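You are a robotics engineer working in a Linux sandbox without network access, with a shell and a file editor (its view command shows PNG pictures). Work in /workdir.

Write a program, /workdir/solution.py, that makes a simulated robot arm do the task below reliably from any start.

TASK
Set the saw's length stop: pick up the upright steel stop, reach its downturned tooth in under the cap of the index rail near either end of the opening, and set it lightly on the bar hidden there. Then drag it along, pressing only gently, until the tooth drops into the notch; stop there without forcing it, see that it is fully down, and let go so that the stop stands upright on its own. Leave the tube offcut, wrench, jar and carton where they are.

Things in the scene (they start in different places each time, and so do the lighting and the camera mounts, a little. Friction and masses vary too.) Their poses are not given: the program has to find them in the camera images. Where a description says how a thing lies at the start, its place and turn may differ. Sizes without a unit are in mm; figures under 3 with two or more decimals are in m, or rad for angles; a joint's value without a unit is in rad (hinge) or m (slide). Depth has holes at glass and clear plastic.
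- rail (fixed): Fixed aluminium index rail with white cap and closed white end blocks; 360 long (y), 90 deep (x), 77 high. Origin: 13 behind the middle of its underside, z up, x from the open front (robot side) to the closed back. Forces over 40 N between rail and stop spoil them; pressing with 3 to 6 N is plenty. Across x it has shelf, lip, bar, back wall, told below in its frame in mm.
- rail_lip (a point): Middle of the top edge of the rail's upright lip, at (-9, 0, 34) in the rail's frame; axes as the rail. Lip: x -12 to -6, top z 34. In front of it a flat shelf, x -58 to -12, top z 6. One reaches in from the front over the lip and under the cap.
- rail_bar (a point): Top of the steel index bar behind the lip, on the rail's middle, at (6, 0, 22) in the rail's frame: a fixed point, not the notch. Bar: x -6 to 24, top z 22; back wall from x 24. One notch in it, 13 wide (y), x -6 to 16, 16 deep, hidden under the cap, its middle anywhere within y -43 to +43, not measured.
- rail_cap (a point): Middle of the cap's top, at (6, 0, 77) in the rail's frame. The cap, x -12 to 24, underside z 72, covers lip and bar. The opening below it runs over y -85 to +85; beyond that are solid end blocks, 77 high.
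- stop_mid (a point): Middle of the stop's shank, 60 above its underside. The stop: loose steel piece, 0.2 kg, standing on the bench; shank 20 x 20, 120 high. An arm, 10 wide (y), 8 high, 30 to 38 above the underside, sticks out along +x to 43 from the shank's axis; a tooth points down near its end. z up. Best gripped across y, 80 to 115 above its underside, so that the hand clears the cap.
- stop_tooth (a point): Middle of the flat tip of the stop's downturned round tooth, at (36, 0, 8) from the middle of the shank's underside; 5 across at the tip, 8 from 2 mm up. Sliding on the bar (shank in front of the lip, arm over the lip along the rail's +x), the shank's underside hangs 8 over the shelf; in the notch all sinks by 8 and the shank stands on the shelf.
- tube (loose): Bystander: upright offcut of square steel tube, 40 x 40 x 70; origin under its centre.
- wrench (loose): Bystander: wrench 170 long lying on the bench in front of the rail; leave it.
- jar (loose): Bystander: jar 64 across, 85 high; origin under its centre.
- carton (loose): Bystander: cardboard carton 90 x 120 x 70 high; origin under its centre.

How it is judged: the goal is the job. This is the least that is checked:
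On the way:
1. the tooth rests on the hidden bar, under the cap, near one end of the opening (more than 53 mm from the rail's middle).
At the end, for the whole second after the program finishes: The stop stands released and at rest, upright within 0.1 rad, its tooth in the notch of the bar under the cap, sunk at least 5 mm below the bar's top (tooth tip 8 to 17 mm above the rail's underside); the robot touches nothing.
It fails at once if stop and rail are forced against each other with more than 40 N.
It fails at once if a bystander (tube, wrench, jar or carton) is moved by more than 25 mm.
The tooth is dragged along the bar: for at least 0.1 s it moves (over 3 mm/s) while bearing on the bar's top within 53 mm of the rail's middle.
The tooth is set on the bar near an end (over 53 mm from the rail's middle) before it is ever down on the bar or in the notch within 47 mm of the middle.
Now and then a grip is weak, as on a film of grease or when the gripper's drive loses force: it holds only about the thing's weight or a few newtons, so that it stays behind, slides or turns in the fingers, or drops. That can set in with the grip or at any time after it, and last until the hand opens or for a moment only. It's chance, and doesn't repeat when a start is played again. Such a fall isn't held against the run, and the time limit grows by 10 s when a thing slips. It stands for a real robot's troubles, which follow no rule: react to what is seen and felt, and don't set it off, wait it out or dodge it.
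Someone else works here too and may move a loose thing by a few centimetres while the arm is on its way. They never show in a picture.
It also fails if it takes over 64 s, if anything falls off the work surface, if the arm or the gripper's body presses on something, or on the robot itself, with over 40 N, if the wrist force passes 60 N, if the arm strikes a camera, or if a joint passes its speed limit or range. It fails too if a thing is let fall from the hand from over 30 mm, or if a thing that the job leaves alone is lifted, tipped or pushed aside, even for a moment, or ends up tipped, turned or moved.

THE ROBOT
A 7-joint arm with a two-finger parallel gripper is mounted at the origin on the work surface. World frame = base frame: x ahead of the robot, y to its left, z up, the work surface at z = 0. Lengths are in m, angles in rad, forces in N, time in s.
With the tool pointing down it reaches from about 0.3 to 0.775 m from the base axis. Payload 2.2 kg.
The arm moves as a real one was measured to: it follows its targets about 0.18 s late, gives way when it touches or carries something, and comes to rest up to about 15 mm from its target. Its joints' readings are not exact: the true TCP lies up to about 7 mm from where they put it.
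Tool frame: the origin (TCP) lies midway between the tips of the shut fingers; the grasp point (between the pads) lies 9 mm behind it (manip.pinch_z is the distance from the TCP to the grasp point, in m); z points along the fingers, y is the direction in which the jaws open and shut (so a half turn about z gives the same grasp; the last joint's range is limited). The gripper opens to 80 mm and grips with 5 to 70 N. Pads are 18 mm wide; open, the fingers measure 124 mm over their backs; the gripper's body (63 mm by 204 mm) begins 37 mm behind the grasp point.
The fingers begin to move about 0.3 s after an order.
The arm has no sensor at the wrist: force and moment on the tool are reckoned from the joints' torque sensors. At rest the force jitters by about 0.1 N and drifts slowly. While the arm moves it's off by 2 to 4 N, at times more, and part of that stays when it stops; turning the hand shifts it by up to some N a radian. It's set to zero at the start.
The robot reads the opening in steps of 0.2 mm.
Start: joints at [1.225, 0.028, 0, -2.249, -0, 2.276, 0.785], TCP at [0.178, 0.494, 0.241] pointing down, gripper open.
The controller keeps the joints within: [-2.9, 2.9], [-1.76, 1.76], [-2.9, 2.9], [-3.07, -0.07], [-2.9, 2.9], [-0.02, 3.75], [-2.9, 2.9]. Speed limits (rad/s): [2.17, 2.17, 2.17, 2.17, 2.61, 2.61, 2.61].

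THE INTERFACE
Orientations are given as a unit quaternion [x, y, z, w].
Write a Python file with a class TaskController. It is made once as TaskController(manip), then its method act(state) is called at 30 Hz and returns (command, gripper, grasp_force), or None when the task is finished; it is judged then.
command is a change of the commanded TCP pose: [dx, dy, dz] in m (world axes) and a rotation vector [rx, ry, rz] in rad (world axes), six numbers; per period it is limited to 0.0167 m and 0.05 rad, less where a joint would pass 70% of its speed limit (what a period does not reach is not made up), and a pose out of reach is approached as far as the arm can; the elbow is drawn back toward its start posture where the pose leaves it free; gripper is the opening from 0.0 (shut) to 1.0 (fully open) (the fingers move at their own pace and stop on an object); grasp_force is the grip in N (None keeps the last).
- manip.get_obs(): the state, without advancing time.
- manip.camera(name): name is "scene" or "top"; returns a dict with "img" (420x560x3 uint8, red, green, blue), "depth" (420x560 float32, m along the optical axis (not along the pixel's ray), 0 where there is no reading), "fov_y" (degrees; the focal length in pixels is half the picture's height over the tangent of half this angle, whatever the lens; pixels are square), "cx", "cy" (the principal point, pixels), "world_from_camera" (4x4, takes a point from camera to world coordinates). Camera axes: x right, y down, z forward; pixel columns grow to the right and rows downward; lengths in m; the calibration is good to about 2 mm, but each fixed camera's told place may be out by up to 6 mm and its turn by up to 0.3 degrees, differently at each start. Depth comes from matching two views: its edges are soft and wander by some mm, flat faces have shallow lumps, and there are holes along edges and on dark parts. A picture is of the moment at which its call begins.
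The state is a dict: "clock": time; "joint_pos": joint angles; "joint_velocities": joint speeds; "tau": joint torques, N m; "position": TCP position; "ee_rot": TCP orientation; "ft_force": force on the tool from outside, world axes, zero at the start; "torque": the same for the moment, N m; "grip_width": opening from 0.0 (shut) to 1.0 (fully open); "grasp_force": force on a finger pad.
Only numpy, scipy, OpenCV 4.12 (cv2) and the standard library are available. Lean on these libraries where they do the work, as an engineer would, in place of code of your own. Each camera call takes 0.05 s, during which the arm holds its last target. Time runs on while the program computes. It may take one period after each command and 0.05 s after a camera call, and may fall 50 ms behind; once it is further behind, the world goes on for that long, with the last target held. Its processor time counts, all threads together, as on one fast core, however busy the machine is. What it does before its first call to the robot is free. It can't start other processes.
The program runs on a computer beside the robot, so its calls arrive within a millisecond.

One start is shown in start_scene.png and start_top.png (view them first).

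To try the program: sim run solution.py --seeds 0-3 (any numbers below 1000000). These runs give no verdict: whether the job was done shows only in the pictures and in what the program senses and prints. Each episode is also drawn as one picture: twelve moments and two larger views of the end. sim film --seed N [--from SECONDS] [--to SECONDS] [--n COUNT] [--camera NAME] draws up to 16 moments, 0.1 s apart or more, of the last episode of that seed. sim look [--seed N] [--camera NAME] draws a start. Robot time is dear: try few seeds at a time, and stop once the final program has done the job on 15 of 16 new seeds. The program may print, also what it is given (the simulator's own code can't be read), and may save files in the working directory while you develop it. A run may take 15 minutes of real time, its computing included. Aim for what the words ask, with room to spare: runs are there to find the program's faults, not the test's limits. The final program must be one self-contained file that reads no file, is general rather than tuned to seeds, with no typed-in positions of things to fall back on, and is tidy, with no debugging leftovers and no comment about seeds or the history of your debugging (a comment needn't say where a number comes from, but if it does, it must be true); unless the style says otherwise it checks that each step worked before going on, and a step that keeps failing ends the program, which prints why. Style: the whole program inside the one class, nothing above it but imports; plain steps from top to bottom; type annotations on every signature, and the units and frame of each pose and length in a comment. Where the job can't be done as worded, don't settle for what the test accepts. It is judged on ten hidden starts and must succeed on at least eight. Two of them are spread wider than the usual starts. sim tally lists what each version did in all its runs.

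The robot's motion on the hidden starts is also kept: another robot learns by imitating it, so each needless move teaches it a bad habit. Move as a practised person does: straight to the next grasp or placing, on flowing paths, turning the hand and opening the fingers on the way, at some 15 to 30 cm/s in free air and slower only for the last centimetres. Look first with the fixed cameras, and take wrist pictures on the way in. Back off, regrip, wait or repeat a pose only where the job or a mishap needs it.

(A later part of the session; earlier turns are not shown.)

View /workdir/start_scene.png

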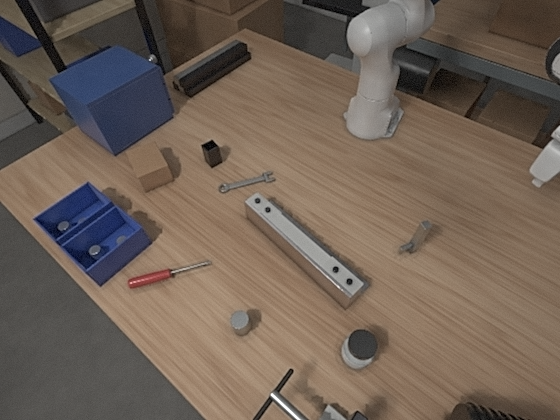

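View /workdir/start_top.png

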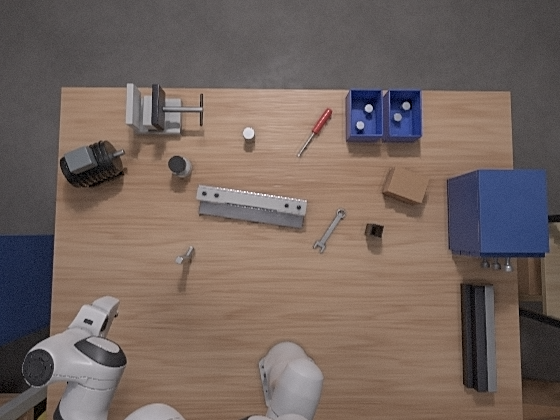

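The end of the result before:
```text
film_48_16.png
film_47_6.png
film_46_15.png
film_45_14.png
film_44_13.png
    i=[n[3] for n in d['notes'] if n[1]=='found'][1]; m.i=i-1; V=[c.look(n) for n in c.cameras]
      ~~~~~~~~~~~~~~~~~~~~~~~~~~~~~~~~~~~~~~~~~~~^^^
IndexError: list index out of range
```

```bash
cd /workdir; PYTHONPATH=dev python3 - <<'E'
from ed import Ed; e=Ed()
e.between("            size = np.linalg.norm(np.ptp(blob","        if not fits",'''            high = blob[blob[:, 2] > max(blob[:, 2].max() - 0.025, 0.085)]
            if len(high) >= 8 and blob[:, 2].max() > 0.095 and np.ptp(high[:, :2], axis=0).max() < 0.07:
                fits.append(self.fit_standing(views, np.median(high, axis=0)))
            elif len(blob) >= 40 and not len(high) and 0.06 < np.ptp(blob[:, :2], axis=0).max() < 0.2:
                fits.append(self.fit_lying(views, blob))
''')
e.between("            guesses = [self.stop_at([self.TRACK_X, y, self.BAR_Z], self.LEAN)","        fit = self.standing",'''            return self.fit_in_rail(views, self.rail @ self.pose([self.TRACK_X - self.TOOTH[0], y, 0]))
''')
e.rep('''    def fit_lying(''','''    def fit_in_rail(self, views: list[dict], near: np.ndarray) -> tuple[np.ndarray, float]:
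        """Pose and misfit of a stop in the rail close to the pose `near`: seated, or leaning back on its heel."""
        seated = self.standing(near)
        heel = np.array([self.STOP[0, 0, 0], 0, 0])  # m, stop frame
        leaning = seated @ self.pose(heel, [0, -self.LEAN, 0]) @ self.pose(-heel)
        guesses = [self.shifted(guess, y * self.rail[:3, 1]) for guess, y in product((seated, leaning), (-0.01, 0, 0.01))]
        return self.fit_stop(views, guesses, [0.005, 0.005, 0.001, 0, 0, 0.1], 0.15, starts=3)

    def fit_lying(''')
e.between("        seated = self.standing(self.stop_pose())","        yield from self.let_go(0.6)","        expected = self.stop_pose()\n")
e.between("        leaning = seated @ self.pose([-0.01","        raise self.Mishap(\"the stop does not stand",'''        for _ in range(3):  # it may still be rocking
            stop, misfit = self.fit_in_rail([self.look("scene")], expected)
            if misfit < 0.3 and self.is_seated(stop):
                return
            yield from self.wait(0.4)
''')
e.between("        view, pivot = self.look","    def fit_stop",'''        view, stop = self.look("scene"), self.stop_pose()
        ceiling = self.state["position"][2] - 0.005  # m, just under the fingertips
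        guesses = [self.shifted(stop, [2 * doubt * x, 2 * doubt * y, 0]) for x, y in product((0, -1, 1), repeat=2)]
        seen, misfit = self.fit_stop([view], guesses, [doubt, doubt, 0.003, 0.02, 0.02, 0.03], ceiling)
        if misfit > 0.2:
            pivot = self.GRIP_HEIGHT * self.UP  # m, stop frame
            guesses = [stop @ self.pose(pivot - slide * self.UP, [0, swing, 0]) @ self.pose(-pivot)
                       for slide, swing in ((0.012, 0), (0.024, 0), (0.01, 0.3), (0.01, -0.3))]
            slipped, other_misfit = self.fit_stop([view], guesses, [doubt, doubt, 0.005, 0.08, 0.08, 0.05], ceiling)
            if other_misfit < 0.7 * misfit:
                seen, misfit = slipped, other_misfit
        return seen if misfit < 0.4 else None

''')
e.save()
E
cat > dev/off5.py <<'E'
from replay import *
import warnings; warnings.simplefilter('ignore')
for f in sorted(glob.glob('data/run_*')):
    d,m,c=open_run(f); m.i=0; V=c.survey(); s=c.find_stop(V); c.map_clutter(V,s); L=d['log']; T=np.array([l['clock'] for l in L]); out=f[9:-4].ljust(9)
    for i,(tag,n,st,_) in enumerate(d['pics']):
        l=L[max(np.searchsorted(T,st['clock']-.01)-1,0)]; c.held=l['held']; m.i=i; t=time.time()
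        if tag=='reach_in': r=c.see_held_stop(.005); out+=' in '+(fmt(np.linalg.inv(c.stop_pose())@r) if r is not None else 'None')+'%.0fms'%((time.time()-t)*1e3)
        if tag=='release':
            k=[x for x in L if x['tag']=='drag' and x['clock']<st['clock']][-1]; c.state=k; ex=c.stop_pose(); r=c.fit_in_rail([c.look('scene')],ex); out+=' rel '+fmt(np.linalg.inv(c.rail)@r[0])+'%.2f %s'%(r[1],c.is_seated(r[0]))
        if tag=='search' and n=='scene':
            try: r=c.find_stop([c.look(x) for x in c.cameras]); out+=' search '+fmt(np.linalg.inv(c.rail)@r)+str(c.is_seated(r))
            except RuntimeError as e: out+=str(e)
    print(out)
E
python3 dev/off5.py
```

```text
528_42    in [3.1 9.2 5.6 | 1.3 0.2 -1.4]16ms rel [-30.7 12.9 6.8 | 0.0 0.0 0.5]0.08 True
530_75    in [-9.5 7.3 2.0 | 1.4 -0.3 -2.8]13ms rel [-25.2 53.8 7.1 | 0.0 0.0 -22.6]0.09 True rel [-25.2 53.9 6.6 | 0.0 0.0 -19.9]0.09 True rel [-25.1 53.9 6.7 | 0.0 0.0 -24.6]0.09 True search [-25.9 52.5 6.1 | 0.0 0.0 -10.0]True
537_108   in [-1.7 0.6 1.1 | 0.4 0.1 0.4]12ms rel [-30.4 -12.3 5.8 | 0.0 0.0 1.8]0.08 True
544_57    in [-11.5 -4.8 0.1 | -0.7 -0.2 -0.0]14ms rel [-34.3 2.0 5.9 | 0.0 0.0 0.1]0.04 True
552_85    in [-12.6 0.6 0.1 | -0.4 -0.5 3.0]16ms rel [-24.8 31.9 5.9 | 0.0 0.0 -17.4]0.03 True
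572_-116  in [-7.4 1.3 0.3 | -0.5 0.4 1.7]13ms rel [-26.0 -41.6 5.7 | 0.0 0.0 16.9]0.15 True
581_-8    in [-9.8 -3.2 -0.1 | 0.1 -0.7 0.3]14ms rel [-33.2 6.5 5.9 | 0.0 0.0 -6.4]0.11 True
587_-15   in [-5.0 1.9 1.0 | 1.1 0.1 -0.9]12ms rel [-27.4 82.9 5.5 | 0.0 -10.8 38.8]3.01 False rel [-29.4 84.9 5.2 | 0.0 -10.8 37.2]2.94 False rel [-23.3 82.1 4.3 | 0.0 0.0 33.5]4.36 False search [-41.4 60.4 17.4 | 170.0 -85.0 -174.5]False in [-3.2 2.5 1.9 | 1.3 -0.0 -1.3]12ms rel [-32.9 -36.2 5.9 | 0.0 0.0 -8.5]0.07 True
589_-23   in [-4.3 4.2 -2.4 | 0.2 -0.0 0.7]15ms rel [-37.2 -34.9 6.3 | 0.0 0.0 -2.6]0.06 True
625_102   in [-3.3 -1.2 -1.5 | -0.5 -0.3 -1.2]12ms in [-5.2 -0.4 -0.7 | -0.1 -0.3 2.7]14ms rel [-33.0 25.4 5.3 | 0.0 0.0 8.6]0.10 True
638_119   search [-201.5 -407.5 8.8 | 88.5 -3.9 -167.4]False in [-14.1 0.7 2.5 | 0.4 0.8 0.2]15ms rel [-34.3 -15.0 5.9 | 0.0 0.0 1.4]0.02 True
653_54    in [-2.9 2.0 -0.2 | -0.4 -0.4 0.5]14ms rel [-30.5 -35.9 5.8 | 0.0 0.0 -1.5]0.08 True
655_32    in [-4.5 15.8 4.3 | 2.3 1.1 -0.7]15ms rel [-33.9 25.9 6.7 | 0.0 0.0 -22.9]0.03 True
664_-61   in [-3.0 5.7 4.7 | 2.1 0.4 -2.6]13ms rel [-24.5 16.2 5.4 | 0.0 0.0 17.1]0.08 True
676_110   in [1.0 8.2 -1.8 | -1.0 -0.1 1.2]15ms rel [-27.3 -3.7 5.6 | 0.0 0.0 -20.4]0.11 True rel [-25.4 -2.4 5.8 | 0.0 0.0 -16.5]0.10 True
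```

```bash
cd /workdir; mkdir -p data/s; cat > dev/grab2.py <<'E'
import pickle
class TaskController:
    def __init__(self, manip): self.m = manip
    def act(self, state):
        pics=[('',n,state,self.m.camera(n)) for n in ('scene','top')]
        pickle.dump(dict(pics=pics), open('/workdir/data/s/%d.pkl'%(pics[0][3]['world_from_camera'][0,3]*1e7), 'wb'))
E
sim run dev/grab2.py --seeds 100-135 | tail -1
cat > dev/off6.py <<'E'
from replay import *
ims=[]
for f in sorted(glob.glob('data/s/*')):
    d=pickle.load(open(f,'rb')); m=M(d); c=solution.TaskController(m); c.state=m.get_obs(); R=[]; fr0=c.find_rail; c.find_rail=lambda *a:(R.append(fr0(*a)),R[-1])[1]
    try:
        V=c.survey(); F=[]; fs=c.fit_standing; c.fit_standing=lambda *a:(F.append(fs(*a)),F[-1])[1]; s=c.find_stop(V)
    except RuntimeError as e: print(f,e); continue
    ims.append(np.hstack([draw(c,v,[s],k=3,h=25) for v in V])); c.map_clutter(V,s); c.start_servo(); g=c.pick(s); next(g)
    fr=c.stop_at([c.FRONT_X,c.side*c.START_Y,c.ENTRY_Z]); bow,h=c.clear_way(s[:3,3],fr[:3,3]); a=c.strokes[0]; b=c.stroke(a['joints'],c.goal,c.hand_for(fr),bow)
    print(fmt(c.rail),'d',fmt(c.difference(*R)[:3]),fmt(s),[round(x[1],2) for x in F],'turns %.2f %.2f q7 %.2f %.2f pen %.1f'%(a['turn'],b['turn'],a['joints'][6],b['joints'][6],a['effort']+b['effort']-a['least_time']-b['least_time']),'bow %.0f'%(np.linalg.norm(bow)*1e3),fmt(h))
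grid(ims,6,'pics/b.png')
E
python3 dev/off6.py
```

View /workdir/pics/b.png

```text
36 run
[575.6 43.5 0.0 | 0.0 0.0 -0.8] d (0.8 3.1 0.0) [428.9 -234.5 0.0 | 0.0 0.0 87.8] [0.51, 0.17] turns 0.31 -1.55 q7 -1.30 0.66 pen -0.0 bow 0 0.031
[652.1 110.2 0.0 | 0.0 0.0 -0.1] d (1.8 -0.9 0.0) [413.6 276.1 0.0 | 0.0 0.0 143.6] [0.48, 0.16] turns 1.28 -2.51 q7 -1.16 0.88 pen -0.0 bow 0 0.031
[626.5 -29.7 0.0 | 0.0 0.0 -6.1] d (-0.9 4.1 0.0) [510.3 -182.1 0.0 | 0.0 0.0 -22.4] [0.47, 0.12] turns -1.62 0.28 q7 0.66 0.56 pen 0.0 bow 0 0.031
[663.3 -1.1 0.0 | 0.0 0.0 7.4] d (-0.8 -8.6 0.0) [439.8 -138.7 0.0 | 0.0 0.0 -87.6] [0.48, 0.09] turns -2.75 1.66 q7 1.99 0.45 pen 0.0 bow 0 0.031
[550.2 84.2 0.0 | 0.0 0.0 -6.6] d (-3.0 0.6 0.0) [470.1 -173.6 0.0 | 0.0 0.0 148.6] [0.54, 0.12] turns -1.77 3.57 q7 0.88 -2.22 pen 0.0 bow 25 0.031
[536.1 -16.8 0.0 | 0.0 0.0 -5.9] d (-3.5 -5.0 0.0) [454.8 282.5 0.0 | 0.0 0.0 -164.3] [0.58, 0.11] turns -0.95 2.76 q7 1.00 -2.18 pen 0.0 bow 0 0.031
[663.6 131.4 0.0 | 0.0 0.0 0.1] d (-5.8 -4.5 0.0) [377.7 330.0 0.0 | 0.0 0.0 -108.0] [0.41, 0.09] turns 0.03 1.89 q7 0.22 -2.07 pen 0.0 bow 0 0.031
[670.7 71.0 0.0 | 0.0 0.0 9.8] d (-4.5 5.6 0.0) [356.1 -234.0 0.0 | 0.0 0.0 -115.9] [0.09, 0.46] turns -3.25 2.19 q7 2.28 0.59 pen 0.0 bow 0 0.031
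[630.9 61.1 0.0 | 0.0 0.0 1.5] d (3.2 5.2 0.0) [399.5 256.9 0.0 | 0.0 0.0 99.7] [0.49, 0.11] turns 0.52 -1.71 q7 -0.39 0.81 pen 0.0 bow 0 0.031
[615.7 -7.0 0.0 | 0.0 0.0 8.4] d (2.2 -2.7 0.0) [563.2 279.2 0.0 | 0.0 0.0 111.2] [0.46, 0.11] turns 0.72 -1.79 q7 -0.79 0.55 pen 0.0 bow 25 0.031
[578.1 24.3 0.0 | 0.0 0.0 -6.4] d (-2.1 -1.9 0.0) [448.2 197.4 0.0 | 0.0 0.0 45.6] [0.5, 0.1] turns -0.43 -0.91 q7 0.37 0.97 pen 0.0 bow 0 0.031
[580.7 50.7 0.0 | 0.0 0.0 3.2] d (-5.2 6.1 0.0) [491.4 -378.0 0.0 | 0.0 0.0 89.9] [0.51, 0.15] turns 0.34 -1.51 q7 -1.81 0.54 pen 0.0 bow 0 0.031
[634.1 -84.7 0.0 | 0.0 0.0 -3.1] d (-7.5 3.7 0.0) [456.8 170.5 0.0 | 0.0 0.0 140.4] [0.55, 0.12] turns 1.23 -2.51 q7 -1.34 0.58 pen 0.0 bow 0 0.031
[611.5 6.7 0.0 | 0.0 0.0 -3.0] d (-3.7 -4.0 0.0) [555.9 -359.1 0.0 | 0.0 0.0 86.0] [0.52, 0.14] turns 0.28 -1.55 q7 -1.66 0.44 pen 0.0 bow 0 0.101
[667.7 31.7 0.0 | 0.0 0.0 3.1] d (-1.6 -0.4 0.0) [364.5 -390.3 0.0 | 0.0 0.0 83.1] [0.48, 0.08] turns 0.23 -1.40 q7 -1.78 0.49 pen 0.0 bow 0 0.031
[684.1 56.8 0.0 | 0.0 0.0 -2.0] d (-4.1 3.8 0.0) [370.8 418.8 0.0 | 0.0 0.0 -164.1] [0.47, 0.09] turns -0.95 2.83 q7 1.30 -2.11 pen 0.0 bow 0 0.031
[611.4 19.9 0.0 | 0.0 0.0 -7.5] d (-0.3 -5.7 0.0) [433.0 -261.5 0.0 | 0.0 0.0 -103.1] [0.56, 0.1] turns -3.02 1.67 q7 1.93 0.80 pen 0.0 bow 0 0.031
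[567.9 -38.1 0.0 | 0.0 0.0 -3.6] d (2.5 10.2 0.0) [421.7 -360.2 0.0 | 0.0 0.0 104.0] [0.55, 0.17] turns 0.59 -1.88 q7 -2.03 0.51 pen 0.0 bow 0 0.031
[616.7 17.3 0.0 | 0.0 0.0 4.2] d (3.0 7.4 0.0) [310.4 -286.7 0.0 | 0.0 0.0 -8.5] [0.16, 0.51] turns -1.37 0.22 q7 0.32 0.51 pen 0.0 bow 0 0.031
[660.8 2.4 0.0 | 0.0 0.0 -9.9] d (8.6 -3.1 0.0) [543.1 255.5 0.0 | 0.0 0.0 137.3] [0.53, 0.07] turns 1.17 -2.57 q7 -1.26 0.85 pen 0.0 bow 0 0.031
[576.8 -79.9 0.0 | 0.0 0.0 1.5] d (-0.2 -3.2 0.0) [400.1 -291.5 0.0 | 0.0 0.0 -132.7] [0.54, 0.1] turns -0.40 2.34 q7 -0.77 -2.80 pen 4.7 bow 0 0.031
[591.3 -11.1 0.0 | 0.0 0.0 4.8] d (7.5 -0.4 0.0) [340.8 309.4 0.0 | 0.0 0.0 -131.6] [0.45, 0.06] turns -0.38 2.38 q7 0.68 -2.43 pen 0.0 bow 0 0.031
[564.0 118.1 0.0 | 0.0 0.0 5.0] d (-6.6 7.4 0.0) [490.1 -158.0 0.0 | 0.0 0.0 -17.2] [0.53, 0.18] turns -1.52 0.39 q7 0.65 0.72 pen -0.0 bow 0 0.031
[555.3 -86.5 0.0 | 0.0 0.0 -1.9] d (-5.9 0.8 0.0) [317.7 -334.8 0.0 | 0.0 0.0 119.5] [0.14, 0.48] turns -2.28 4.17 q7 1.00 -2.67 pen 0.0 bow 0 0.031
[567.6 82.6 0.0 | 0.0 0.0 7.9] d (-2.5 0.1 0.0) [427.0 -242.8 0.0 | 0.0 0.0 104.1] [0.54, 0.16] turns 0.59 -1.68 q7 -1.62 0.57 pen -0.0 bow 0 0.031
[654.8 -80.6 0.0 | 0.0 0.0 6.6] d (6.2 -6.5 0.0) [402.3 333.9 0.0 | 0.0 0.0 -127.4] [0.55, 0.08] turns -0.31 2.34 q7 0.52 -2.61 pen 0.0 bow 0 0.031
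[638.2 20.6 0.0 | 0.0 0.0 -7.3] d (5.4 7.2 0.0) [419.2 343.5 0.0 | 0.0 0.0 150.9] [0.51, 0.08] turns 1.41 -2.76 q7 -1.20 0.88 pen 0.0 bow 0 0.031
[541.1 49.7 0.0 | 0.0 0.0 5.7] d (-2.1 3.3 0.0) [359.0 334.1 0.0 | 0.0 0.0 -126.7] [0.53, 0.11] turns -0.29 2.31 q7 0.59 -2.27 pen -0.0 bow 0 0.031
[615.9 -36.3 0.0 | 0.0 0.0 9.2] d (-2.6 -0.9 0.0) [377.8 185.1 0.0 | 0.0 0.0 42.7] [0.56, 0.08] turns -0.48 -0.58 q7 0.55 0.48 pen 0.0 bow 0 0.031
[615.3 -9.2 0.0 | 0.0 0.0 -7.7] d (1.3 1.6 0.0) [387.9 387.8 0.0 | 0.0 0.0 2.8] [0.64, 0.08] turns -1.18 -0.18 q7 1.47 0.91 pen 0.0 bow 0 0.031
[520.8 -51.8 0.0 | 0.0 0.0 2.2] d (-7.3 -0.4 0.0) [413.9 -348.5 0.0 | 0.0 0.0 -113.1] [0.49, 0.16] turns -0.06 2.01 q7 -1.37 -2.77 pen 1.7 bow 0 0.031
[638.9 -90.2 0.0 | 0.0 0.0 8.2] d (1.7 -4.7 0.0) [572.2 222.0 0.0 | 0.0 0.0 -118.1] [0.48, 0.08] turns -0.15 2.20 q7 -0.06 -2.66 pen 0.0 bow 25 0.031
[580.4 21.6 0.0 | 0.0 0.0 -4.1] d (-3.6 -3.8 0.0) [447.9 -235.2 0.0 | 0.0 0.0 -77.7] [0.44, 0.13] turns -2.58 1.28 q7 1.54 0.71 pen -0.0 bow 0 0.031
[623.5 -89.6 0.0 | 0.0 0.0 -9.6] d (1.1 6.8 0.0) [421.9 -156.0 0.0 | 0.0 0.0 81.2] [0.52, 0.11] turns 0.19 -1.58 q7 -0.90 0.43 pen 0.0 bow 0 0.031
[658.3 -71.3 0.0 | 0.0 0.0 1.8] d (9.3 7.3 0.0) [412.1 -230.1 0.0 | 0.0 0.0 -119.0] [0.49, 0.12] turns -3.30 2.11 q7 2.31 0.47 pen 0.0 bow 0 0.031
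[619.5 -138.6 0.0 | 0.0 0.0 10.1] d (2.9 3.9 0.0) [483.3 -219.3 0.0 | 0.0 0.0 -158.7] [0.48, 0.13] turns -0.85 -3.34 q7 -0.20 2.97 pen 21.6 bow 0 0.031
```

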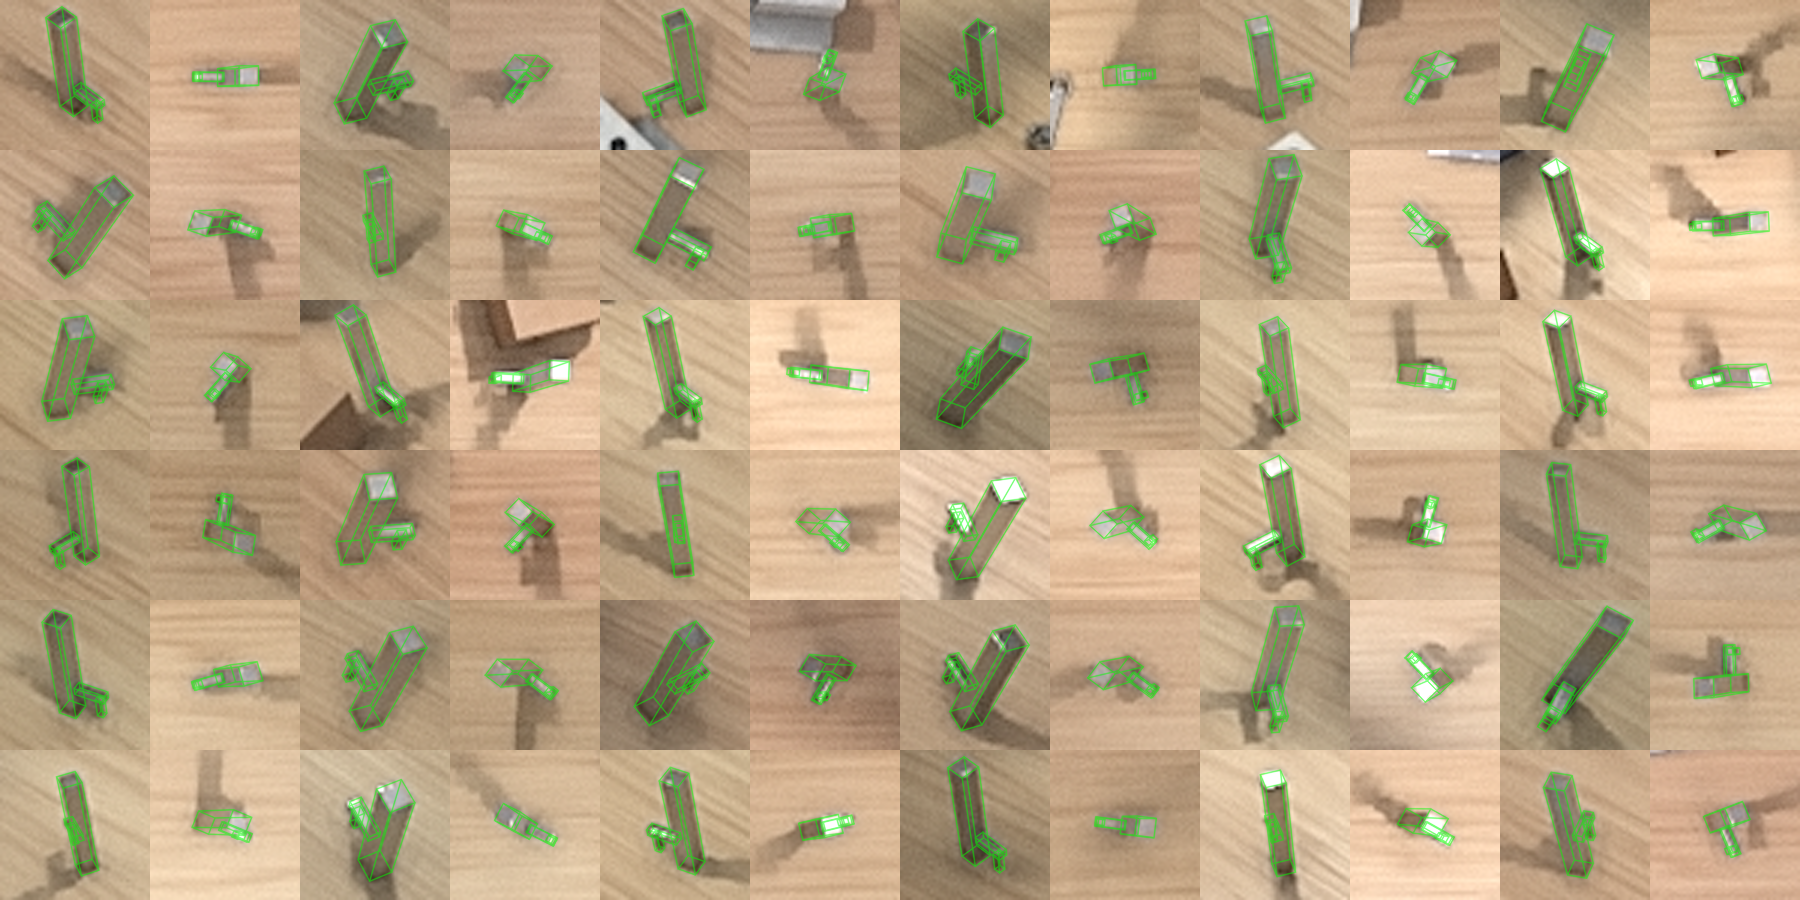

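```bash
cd /workdir && cat -n solution.py | sed -n 1,400p
```

```bash
cd /workdir && cat -n solution.py | sed -n 400,900p
```

```bash
cd /workdir && cat dev/off6.py dev/logged.py dev/ed.py; ls data/s | head -50; sim tally
```

```text
     1	from collections import deque
     2	from itertools import product
     3	from typing import Any, Callable, Generator, Optional, Sequence
     4	
     5	import cv2
     6	import numpy as np
     7	from scipy import ndimage
     8	from scipy.optimize import least_squares
     9	from scipy.spatial import KDTree
    10	from scipy.spatial.transform import Rotation
    11	
    12	
    13	class TaskController:
    14	    """Sets the saw's length stop in the hidden notch of the index rail.
    15	
    16	    Lengths are in m, angles in rad, forces in N and times in s. A pose is a 4x4 matrix; poses, points and
    17	    directions are in the world frame unless a comment names another. "Hand" is the tool frame at the TCP.
    18	    The stop's frame is at the middle of the shank's underside, x along its arm and z up the shank.
    19	    Each step of the job is a generator that yields once per control period.
    20	    """
    21	
    22	    Steps = Generator[None, None, Any]
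    23	
    24	    class Mishap(Exception):
    25	        """A step went wrong in a way that another try may mend."""
    26	
    27	    # Shapes as boxes (low corner, high corner), written in mm and kept in m, each in the thing's own frame.
    28	    STOP = np.array([[[-10, -10, 0], [10, 10, 120]], [[10, -5, 30], [43, 5, 38]],
    29	                     [[32.5, -3.5, 8], [39.5, 3.5, 30]]]) / 1000
    30	    RAIL = np.array([[[-58, -180, 0], [-12, 180, 6]], [[-12, -85, 0], [32, 85, 77]],
    31	                     [[-15, -180, 0], [32, -85, 77]], [[-15, 85, 0], [32, 180, 77]]]) / 1000
    32	    HAND_ROOM = np.array([[[-14, -52, -46], [14, 52, 0]], [[-36, -108, -130], [36, 108, -42]],
    33	                          [[-110, -110, -340], [110, 110, -130]]]) / 1000  # fingers, body and wrist, with margin
    34	    SCREWS = np.array([[6, y, 80] for y in (-155, -115, 115, 155)]) / 1000  # dark heads on top, m, rail frame
    35	    TOOTH = np.array([0.036, 0.0, 0.008])  # tip of the tooth, m, stop frame
    36	    GRIP_HEIGHT = 0.092  # grasp point, m, z in the stop frame
    37	    LEAN = 0.188  # rad, backward tilt of a stop that has its tooth on the bar and its heel on the shelf
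    38	
    39	    # Places of the tooth's tip, m, rail frame.
    40	    FRONT_X, LIP_X, TRACK_X = -0.055, -0.016, 0.004  # before the shelf, against the lip, in line with the notch
    41	    START_Y, NOTCH_Y = 0.066, 0.055  # from the middle: where it is set down, the farthest the notch can stop it
    42	    ENTRY_Z, LIP_Z, BAR_Z, SEATED_Z = 0.039, 0.034, 0.022, 0.014
    43	
    44	    # The arm: per joint the offset along x (m), along z (m) and the twist about x (rad) from the link before.
    45	    LINKS = ((0, 0.333, 0), (0, 0, -np.pi / 2), (0, 0.316, np.pi / 2), (0.0825, 0, np.pi / 2),
    46	             (-0.0825, 0.384, -np.pi / 2), (0, 0, np.pi / 2), (0.088, 0, np.pi / 2))
    47	    TOOL_LENGTH = 0.2192  # m, from the last joint's frame to the TCP
    48	    JOINT_RANGE = np.array([[-2.9, -1.76, -2.9, -3.07, -2.9, -0.02, -2.9], [2.9, 1.76, 2.9, -0.07, 2.9, 3.75, 2.9]])
    49	    JOINT_SPEED = 0.55 * np.array([2.17, 2.17, 2.17, 2.17, 2.61, 2.61, 2.61])  # rad/s, as planned at most
    50	
    51	    GRIP_FORCE = 70.0  # N
    52	    TRIES = 6
    53	    UP = np.array([0.0, 0.0, 1.0])
    54	
    55	    def __init__(self, manip: Any) -> None:
    56	        self.manip = manip
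    57	        self.state: dict = {}
    58	        self.trail: deque[np.ndarray] = deque(maxlen=6)  # the TCP's last positions, one per period
    59	        self.opening = 1.0  # ordered opening of the fingers, 0 to 1
    60	        self.weak_periods = 0  # periods in a row with too little force on the pads
    61	        self.watch_grip = False  # whether a weak grip interrupts the running step
    62	        self.holding = False
    63	        self.loose = False  # whether the stop has slipped in the rail and is dragged on in spite of it
    64	        self.held = np.eye(4)  # pose of the stop in the hand's frame, as last measured
    65	        self.side = 1.0  # sign of y in the rail frame at the end where the tooth goes in
    66	        self.rail = np.eye(4)  # pose of the rail
    67	        self.cameras: dict[str, dict] = {}
    68	        self.clutter = np.empty((0, 3))  # points on everything on the bench but the stop
    69	        self.edges = self.edge_samples()
    70	        self.random = np.random.default_rng(0)
    71	        self.steps = self.job()
    72	
    73	    def act(self, state: dict) -> Optional[tuple[np.ndarray, float, float]]:
    74	        self.state = state
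    75	        self.trail.append(np.array(state["position"]))
    76	        self.weak_periods = self.weak_periods + 1 if state["grasp_force"] < self.GRIP_FORCE / 2 else 0
    77	        try:
    78	            next(self.steps)
    79	        except StopIteration:
    80	            return None
    81	        except RuntimeError as reason:
    82	            print(f"Giving up: {reason}.")
    83	            return None
    84	        return self.servo(), self.opening, self.GRIP_FORCE
    85	
    86	    # ------------------------------------------------------------------ the job
    87	
    88	    def job(self) -> Steps:
    89	        views = self.survey()
    90	        stop = self.find_stop(views)
    91	        self.map_clutter(views, stop)
    92	        self.start_servo()
    93	        for attempt in range(self.TRIES):
    94	            try:
    95	                if attempt:
    96	                    stop = yield from self.recover()
    97	                    if not self.holding and self.is_seated(stop):
    98	                        break
    99	                if not self.holding:
   100	                    yield from self.pick(stop)
   101	                if not self.in_rail():
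   102	                    yield from self.carry()
   103	                    yield from self.reach_in()
   104	                yield from self.find_notch()
   105	                yield from self.release()
   106	                break
   107	            except self.Mishap as mishap:
   108	                print(f"At {self.state['clock']:.1f} s: {mishap}.")
   109	        else:
   110	            raise RuntimeError(f"all {self.TRIES} tries went wrong")
   111	        print("The stop stands upright with its tooth in the notch.")
   112	
   113	    def pick(self, stop: np.ndarray) -> Steps:
   114	        """Grips the shank of the stop at the pose `stop` across its y, following it if it is moved."""
   115	        self.side = 1.0 if self.in_rail_frame(stop[:3, 3])[1] > 0 else -1.0
   116	        entered = self.stop_at([self.TRACK_X, self.side * self.START_Y, self.ENTRY_Z])
   117	        tcp = [0, 0, self.GRIP_HEIGHT - self.manip.pinch_z]  # m, stop frame
   118	        grips = [self.pose(tcp, half_turn) for half_turn in ([np.pi, 0, 0], [0, np.pi, 0])]  # hand in the stop frame
   119	        grip = min(grips, key=lambda option: self.effort([stop @ option, entered @ option]))
   120	        self.held, self.opening = np.linalg.inv(grip), 0.8
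   121	        gap = self.difference(stop @ grip, self.goal)
   122	        if np.linalg.norm(gap[:2]) < 0.018 and np.linalg.norm(gap[3:]) < 0.4:
   123	            self.move(stop @ grip, 0.15)
   124	        else:
   125	            stop = yield from self.approach(stop, grip)
   126	        yield from self.finish(-0.2)
   127	        yield from self.close()
   128	        self.held[:3, 3] = (np.linalg.inv(self.hand()) @ stop)[:3, 3]
   129	        self.loose = False
   130	
   131	    def approach(self, stop: np.ndarray, grip: np.ndarray) -> Steps:
   132	        """Starts the way down to `grip` (hand in the stop frame) and returns the stop's latest pose."""
   133	        above = 0.07 * self.UP  # m, puts the fingertips well over the top of the shank
   134	        self.move(self.shifted(stop @ grip, above), 0.28)
   135	        yield from self.finish(-0.7)
   136	        arrival = self.time + self.time_left()
   137	        for descending in (False, True, True, True):
   138	            if descending:
   139	                yield from self.wait(arrival - 0.33 - self.time)
   140	                self.move(stop @ grip, 0.16)
   141	                yield from self.wait(0.2)
   142	            seen = self.track_stop(stop, 0.05, 0.135)
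   143	            if seen is not None and np.linalg.norm(seen[:3, 3] - stop[:3, 3]) > 0.005:
   144	                stop = seen
   145	                if descending:
   146	                    self.halt()
   147	                self.move(self.shifted(stop @ grip, above), 0.2)
   148	                arrival = self.time + self.time_left()
   149	            elif descending:
   150	                return stop
   151	        raise self.Mishap("the stop keeps moving")
   152	
   153	    def carry(self) -> Steps:
   154	        """Lifts the stop and starts it on its way to the front of the rail, round or over what is in between."""
   155	        stop = self.stop_pose()
   156	        front = self.stop_at([self.FRONT_X, self.side * self.START_Y, self.ENTRY_Z])
   157	        bow, height = self.clear_way(stop[:3, 3], front[:3, 3])
   158	        self.move(self.shifted(self.goal, (height - stop[2, 3]) * self.UP), 0.15)
   159	        yield from self.finish(-0.1)
   160	        self.move(self.shifted(self.hand_for(front), (height - front[2, 3]) * self.UP), 0.25, bow)
   161	        if stop[2, 3] < 0.01:  # it starts from the bench: see that it comes along
   162	            yield from self.wait(0.16)
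   163	            seen = self.see_held_stop(0.001)
   164	            if seen is not None and seen[2, 3] < self.stop_pose()[2, 3] - 0.014:
   165	                raise self.Mishap("the stop stayed behind")
   166	        yield from self.finish(-0.3)
   167	        if height > front[2, 3]:
   168	            self.move(self.hand_for(front), 0.15)
   169	            yield from self.finish(-0.1)
   170	
   171	    def reach_in(self) -> Steps:
   172	        """Measures where the stop hangs, then passes its tooth over the lip and under the cap."""
   173	        entered = self.stop_at([self.TRACK_X, self.side * self.START_Y, self.ENTRY_Z])
   174	        self.move(self.hand_for(entered), 0.05)
   175	        yield from self.wait(0.4)
   176	        seen = self.see_held_stop(0.005)
   177	        if seen is None:
   178	            raise self.Mishap("the stop is not to be seen in the hand")
   179	        slid = self.stop_pose()[2, 3] - seen[2, 3]  # m, down through the fingers
   180	        if slid > 0.015 or seen[2, 2] < np.cos(0.14):
   181	            raise self.Mishap("the stop has slipped in the fingers")
   182	        tooth = self.apply(seen, self.TOOTH)
   183	        if slid < 0.007:  # the arm knows the height better than the camera: go along the line of sight to it
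   184	            sight = self.cameras["scene"]["pose"][:3, 3] - tooth
   185	            tooth = tooth + sight / sight[2] * (self.tooth()[2] - tooth[2])
   186	        self.learn_tooth(self.in_rail_frame(tooth))
   187	        self.move(self.hand_for(entered), 0.05)
   188	        inward = self.rail[:3, 0]
   189	
   190	        def blocked() -> bool:
   191	            return self.tooth()[0] > self.LIP_X - 0.012 and self.error[:3] @ inward > 0.005 and self.advance(inward) < 0.003
   192	
   193	        if (yield from self.until(blocked, self.time_left())) and self.tooth()[0] < self.LIP_X + 0.011:
   194	            yield from self.feel_over_lip()
   195	            self.move(self.hand_for(entered), 0.04, ramp=0.25)
   196	            yield from self.wait(0.4)
   197	            yield from self.until(blocked, self.time_left())
   198	        if blocked():
   199	            raise self.Mishap("the tooth does not go in under the cap")
   200	
   201	    def feel_over_lip(self) -> Steps:
   202	        """The tooth hangs low and has met the lip: slides it up the lip's face until it goes over."""
   203	        inward = self.rail[:3, 0]
   204	        self.relax()
   205	        self.soften(inward)
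   206	        self.move(self.shifted(self.goal, 0.004 * inward), 0.03, ramp=0.1)
   207	        self.move(self.shifted(self.goal, 0.025 * self.UP), 0.012, ramp=0.1)
   208	        yield from self.wait(0.1)
   209	        self.learn_tooth([self.LIP_X, *self.tooth()[1:]])
   210	        if not (yield from self.until(lambda: self.tooth()[0] > self.LIP_X + 0.003, self.time_left())):
   211	            raise self.Mishap("the tooth does not find the way over the lip")
   212	        self.relax()
   213	        self.learn_tooth([*self.tooth()[:2], self.LIP_Z + 0.003])
   214	
   215	    def find_notch(self) -> Steps:
   216	        """Sets the tooth on the bar and drags it to the notch; a miss is tried again nearer the lip."""
   217	        x, y, z = self.tooth(self.goal)  # m, rail frame
   218	        if not self.loose and (abs(x - self.TRACK_X) > 0.002 or z < self.LIP_Z):  # a mishap has left it elsewhere
   219	            self.move(self.hand_for(self.stop_at([self.TRACK_X, y, max(z, self.BAR_Z + 0.009)])), 0.03)
   220	            yield from self.finish(0.1)
   221	        if not self.loose or self.tooth()[2] > self.BAR_Z:
   222	            bearing = yield from self.press_down(self.tooth()[2] - self.BAR_Z + 0.004)
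   223	            if not bearing and not self.loose:
   224	                raise self.Mishap("the tooth does not bear on the bar")
   225	        self.learn_tooth([*self.tooth()[:2], self.BAR_Z])
   226	        for end in (-self.side, self.side):
   227	            self.take_up_slack(end * self.rail[:3, 1])
   228	            if (yield from self.drag(end)):
   229	                return
   230	            self.move(self.shifted(self.goal, -0.005 * self.rail[:3, 0]), 0.02)
   231	        self.loose = True
   232	        raise self.Mishap("the notch was not found")
   233	
   234	    def drag(self, end: float) -> Steps:
   235	        """Drags toward the end with y of the sign `end` (rail frame); True once the notch holds the tooth."""
   236	        ahead = end * self.rail[:3, 1]
   237	        level = self.tooth()[2]  # m, rail frame
   238	        width = self.width()
   239	
   240	        def sunk() -> float:
   241	            return level - self.tooth()[2]
   242	
   243	        def fully_down() -> bool:
   244	            return sunk() > self.BAR_Z - self.SEATED_Z - 0.001
   245	
   246	        def caught() -> bool:
   247	            """The hand is held back, lightly if it is fully down, or the shank pries weak fingers apart."""
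   248	            lag = 0.003 if fully_down() and not self.loose else 0.006  # m
   249	            held_back = self.error[:3] @ ahead > lag and self.advance(ahead) < 0.0008
   250	            return (held_back or self.width() > width + 0.002) and end * self.tooth()[1] > -self.NOTCH_Y
   251	
   252	        while (way := self.NOTCH_Y + 0.004 - end * self.tooth(self.goal)[1]) > 0.001:
   253	            self.move(self.shifted(self.goal, way * ahead), 0.018 if self.loose else 0.025, ramp=0.2)
   254	            if not (yield from self.until(lambda: sunk() > 0.003 or caught(), self.time_left() + 0.3)):
   255	                break
   256	            # A stop that slips in the fingers lets the hand sink too: only the notch has a wall just ahead.
   257	            self.halt()
   258	            self.move(self.shifted(self.goal, -0.005 * self.UP), 0.03, ramp=0.1)
   259	            self.move(self.shifted(self.goal, 0.017 * ahead), 0.012, ramp=0.05)
   260	            if (yield from self.until(caught, self.time_left() + 0.2)):
   261	                back = max(self.error[:3] @ ahead, 0) + 0.002 + 4 * max(self.width() - width, 0)  # m, off the wall
   262	                self.halt()
   263	                self.move(self.shifted(self.goal, -back * ahead), 0.05, ramp=0.1)
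   264	                if not (yield from self.until(lambda: fully_down() and self.width() < width + 0.0006, 0.6)):
   265	                    print(f"The notch holds the tooth, but the hand sank only {sunk() * 1000:.0f} mm.")
   266	                return True
   267	            if not self.loose:
   268	                raise self.Mishap("the stop has given way in the fingers")
   269	            self.move(self.shifted(self.goal, 0.005 * self.UP), 0.03, ramp=0.1)
   270	            level = self.tooth()[2]
   271	        return False
   272	
   273	    def release(self) -> Steps:
   274	        """Lets go, draws the hand away and sees that the stop stands upright and fully down."""
   275	        expected = self.stop_pose()
   276	        yield from self.let_go(0.6)
   277	        self.move(self.shifted(self.goal, 0.08 * self.UP - 0.05 * self.rail[:3, 0]), 0.2)
   278	        yield from self.finish(0.15)
   279	        for _ in range(3):  # it may still be rocking
   280	            stop, misfit = self.fit_in_rail([self.look("scene")], expected)
   281	            if misfit < 0.3 and self.is_seated(stop):
   282	                return
   283	            yield from self.wait(0.4)
   284	        raise self.Mishap("the stop does not stand upright in the notch")
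   285	
   286	    def is_seated(self, stop: np.ndarray) -> bool:
   287	        """Whether the pose `stop` is upright on the shelf with the tooth behind the lip, as only the notch allows."""
   288	        x, y, z = self.in_rail_frame(self.apply(stop, self.STOP[0, 1, 2] * self.UP))  # m, top of the shank
   289	        return stop[2, 2] > np.cos(0.1) and -0.043 < x < -0.015 and abs(y) < 0.065 and z < 0.132
   290	
   291	    # ------------------------------------------------------------------ mending mishaps
   292	
   293	    def recover(self) -> Steps:
   294	        """Ends ready to drag on, or with open fingers and the stop on its feet; returns the stop's pose."""
   295	        force_dipped = self.watch_grip and self.weak_periods > 0
   296	        self.watch_grip = False
   297	        self.holding &= self.width() > 0.015
   298	        if self.holding and self.in_rail() and self.soft[2] and not self.loose:
   299	            yield from self.brace()
   300	            return self.stop_pose()
   301	        self.relax()
   302	        yield from self.wait(0.3)
   303	        if self.holding and force_dipped and self.weak_periods == 0:  # firm again; a short slide is felt out later
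   304	            self.watch_grip = True
   305	            return self.stop_pose()
   306	        if self.holding and self.in_rail() and not self.loose:
   307	            yield from self.brace()
   308	            return self.stop_pose()
   309	        if self.holding:
   310	            yield from self.put_down()
   311	        expected = self.standing(self.stop_pose())
   312	        yield from self.let_go(0.8)
   313	        fingertips = self.state["position"][2]  # m, height
   314	        stop = self.track_stop(expected, 0.025, fingertips - 0.005) if fingertips < 0.13 else None
   315	        if stop is None:
   316	            stop = yield from self.search()
   317	        if stop[2, 2] < 0.7:
   318	            stop = yield from self.stand_up(stop)
   319	        return stop
   320	
   321	    def brace(self) -> Steps:
   322	        """Readies a stop that slips on the bar, where it would topple if let go, for being dragged on.
   323	
   324	        It swings in the fingers until its toe meets the lip, which puts the tooth at the notch's far edge.
   325	        Turning it about the tooth shortens that reach, and tipping the hand takes back part of the swing.
   326	        """
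   327	        self.loose = True
   328	        _, y, z = self.tooth()  # m, rail frame
   329	        turned = self.stop_at([self.TRACK_X + 0.003, y, z - 0.006], 0.0, 0.3 * self.side)
   330	        pivot = self.GRIP_HEIGHT * self.UP  # m, stop frame
   331	        self.halt()
   332	        self.move(self.hand_for(turned @ self.pose(pivot, [0, 0.09, 0]) @ self.pose(-pivot)), 0.02)
   333	        yield from self.finish(0.2)
   334	
   335	    def put_down(self) -> Steps:
   336	        """Stands the held stop on the nearest free part of the bench."""
   337	        if self.in_rail():
   338	            place = self.tooth()[1]  # m, y in the rail frame
   339	            for x in (self.TRACK_X, self.FRONT_X):
   340	                self.move(self.hand_for(self.stop_at([x, place, self.ENTRY_Z])), 0.04)
   341	                yield from self.finish(0.1)
   342	        seen = self.see_held_stop(0.005)
   343	        if seen is not None and seen[2, 3] > self.standing(seen)[2, 3] + 0.01:
   344	            upright = self.standing(seen)
   345	            upright[:3, 3] = self.free_spot(seen[:3, 3], 0.035) + seen[2, 3] * self.UP
   346	            self.move(upright @ np.linalg.inv(seen) @ self.hand(), 0.1)
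   347	            yield from self.finish(0.0)
   348	        yield from self.press_down(self.state["position"][2] - self.GRIP_HEIGHT + self.manip.pinch_z + 0.004)
   349	
   350	    def search(self) -> Steps:
   351	        """Takes the hand out of the cameras' way and returns the pose of the stop, wherever it has got to."""
   352	        self.move(self.shifted(self.goal, max(0.23 - self.goal[2, 3], 0) * self.UP), 0.2)
   353	        yield from self.finish(-0.3)
   354	        swing = 0.7 if self.goal[1, 3] > -0.15 else -0.7  # rad, about the robot's base
   355	        aside = self.pose([0, 0, 0], swing * self.UP) @ self.goal
   356	        aside[:2, 3] *= 0.42 / np.linalg.norm(aside[:2, 3])
   357	        self.move(aside, 0.28)
   358	        yield from self.finish(0.1)
   359	        return self.find_stop([self.look(name) for name in self.cameras])
   360	
   361	    def stand_up(self, stop: np.ndarray) -> Steps:
   362	        """Takes the fallen stop with a slanting hand, stands it on a free spot and returns its new pose."""
   363	        shank = stop[:3, 2]
   364	        across = np.cross(self.UP, shank) / np.linalg.norm(shank[:2])
   365	        righted = self.pose([0, 0, 0], -across * np.arccos(shank[2])) @ stop
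   366	        spot = self.free_spot(stop[:3, 3], 0.1)
   367	        options = []
   368	        for slant, flip in product((0.6, 0.3), (1, -1)):
   369	            fingers = np.cos(slant) * np.cross(across, shank) - np.sin(slant) * shank
   370	            grip = self.pose(self.apply(stop, 0.088 * self.UP) + 0.005 * self.UP + self.manip.pinch_z * fingers)
   371	            grip[:3, :3] = np.column_stack([np.cross(flip * across, fingers), flip * across, fingers])
   372	            for heading in np.arctan2(spot[1], spot[0]) + np.array([-2.0, -1.57, -1.1, 1.1, 1.57, 2.0]):
   373	                upright = self.pose([0, 0, 0], (heading - np.arctan2(shank[1], shank[0])) * self.UP) @ righted
   374	                upright[:3, 3] = spot
   375	                placed = upright @ np.linalg.inv(stop) @ grip
   376	                if self.has_room(grip) and self.has_room(placed):
   377	                    options.append((self.effort([grip, placed]) - 3 * slant, grip, placed, upright))
   378	        if not options or min(option[0] for option in options) > 20:
   379	            raise RuntimeError("the stop has fallen where the hand cannot take it")
   380	        _, grip, placed, upright = min(options, key=lambda option: option[0])
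   381	        self.held, self.opening = np.linalg.inv(grip) @ stop, 0.65
   382	        self.move(self.shifted(grip, 0.13 * self.UP), 0.25)
   383	        yield from self.finish(-0.1)
   384	        self.move(grip, 0.1)
   385	        yield from self.finish(0.1)
   386	        yield from self.close()
   387	        self.move(self.shifted(grip, 0.16 * self.UP), 0.2)
   388	        yield from self.finish(-0.3)
   389	        self.move(self.shifted(placed, 0.09 * self.UP), 0.2)
   390	        yield from self.finish(-0.2)
   391	        self.move(self.shifted(placed, 0.018 * self.UP), 0.15)
   392	        yield from self.finish(0.0)
   393	        if not (yield from self.press_down(0.04)):
   394	            raise self.Mishap("the bench is not to be felt")
   395	        yield from self.let_go(0.8)
   396	        self.move(self.shifted(self.goal, 0.11 * self.UP - 0.04 * self.goal[:3, 2]), 0.2)
   397	        yield from self.finish(0.0)
   398	        seen = self.track_stop(upright, 0.025, 0.135)
   399	        return upright if seen is None else seen
   400
```

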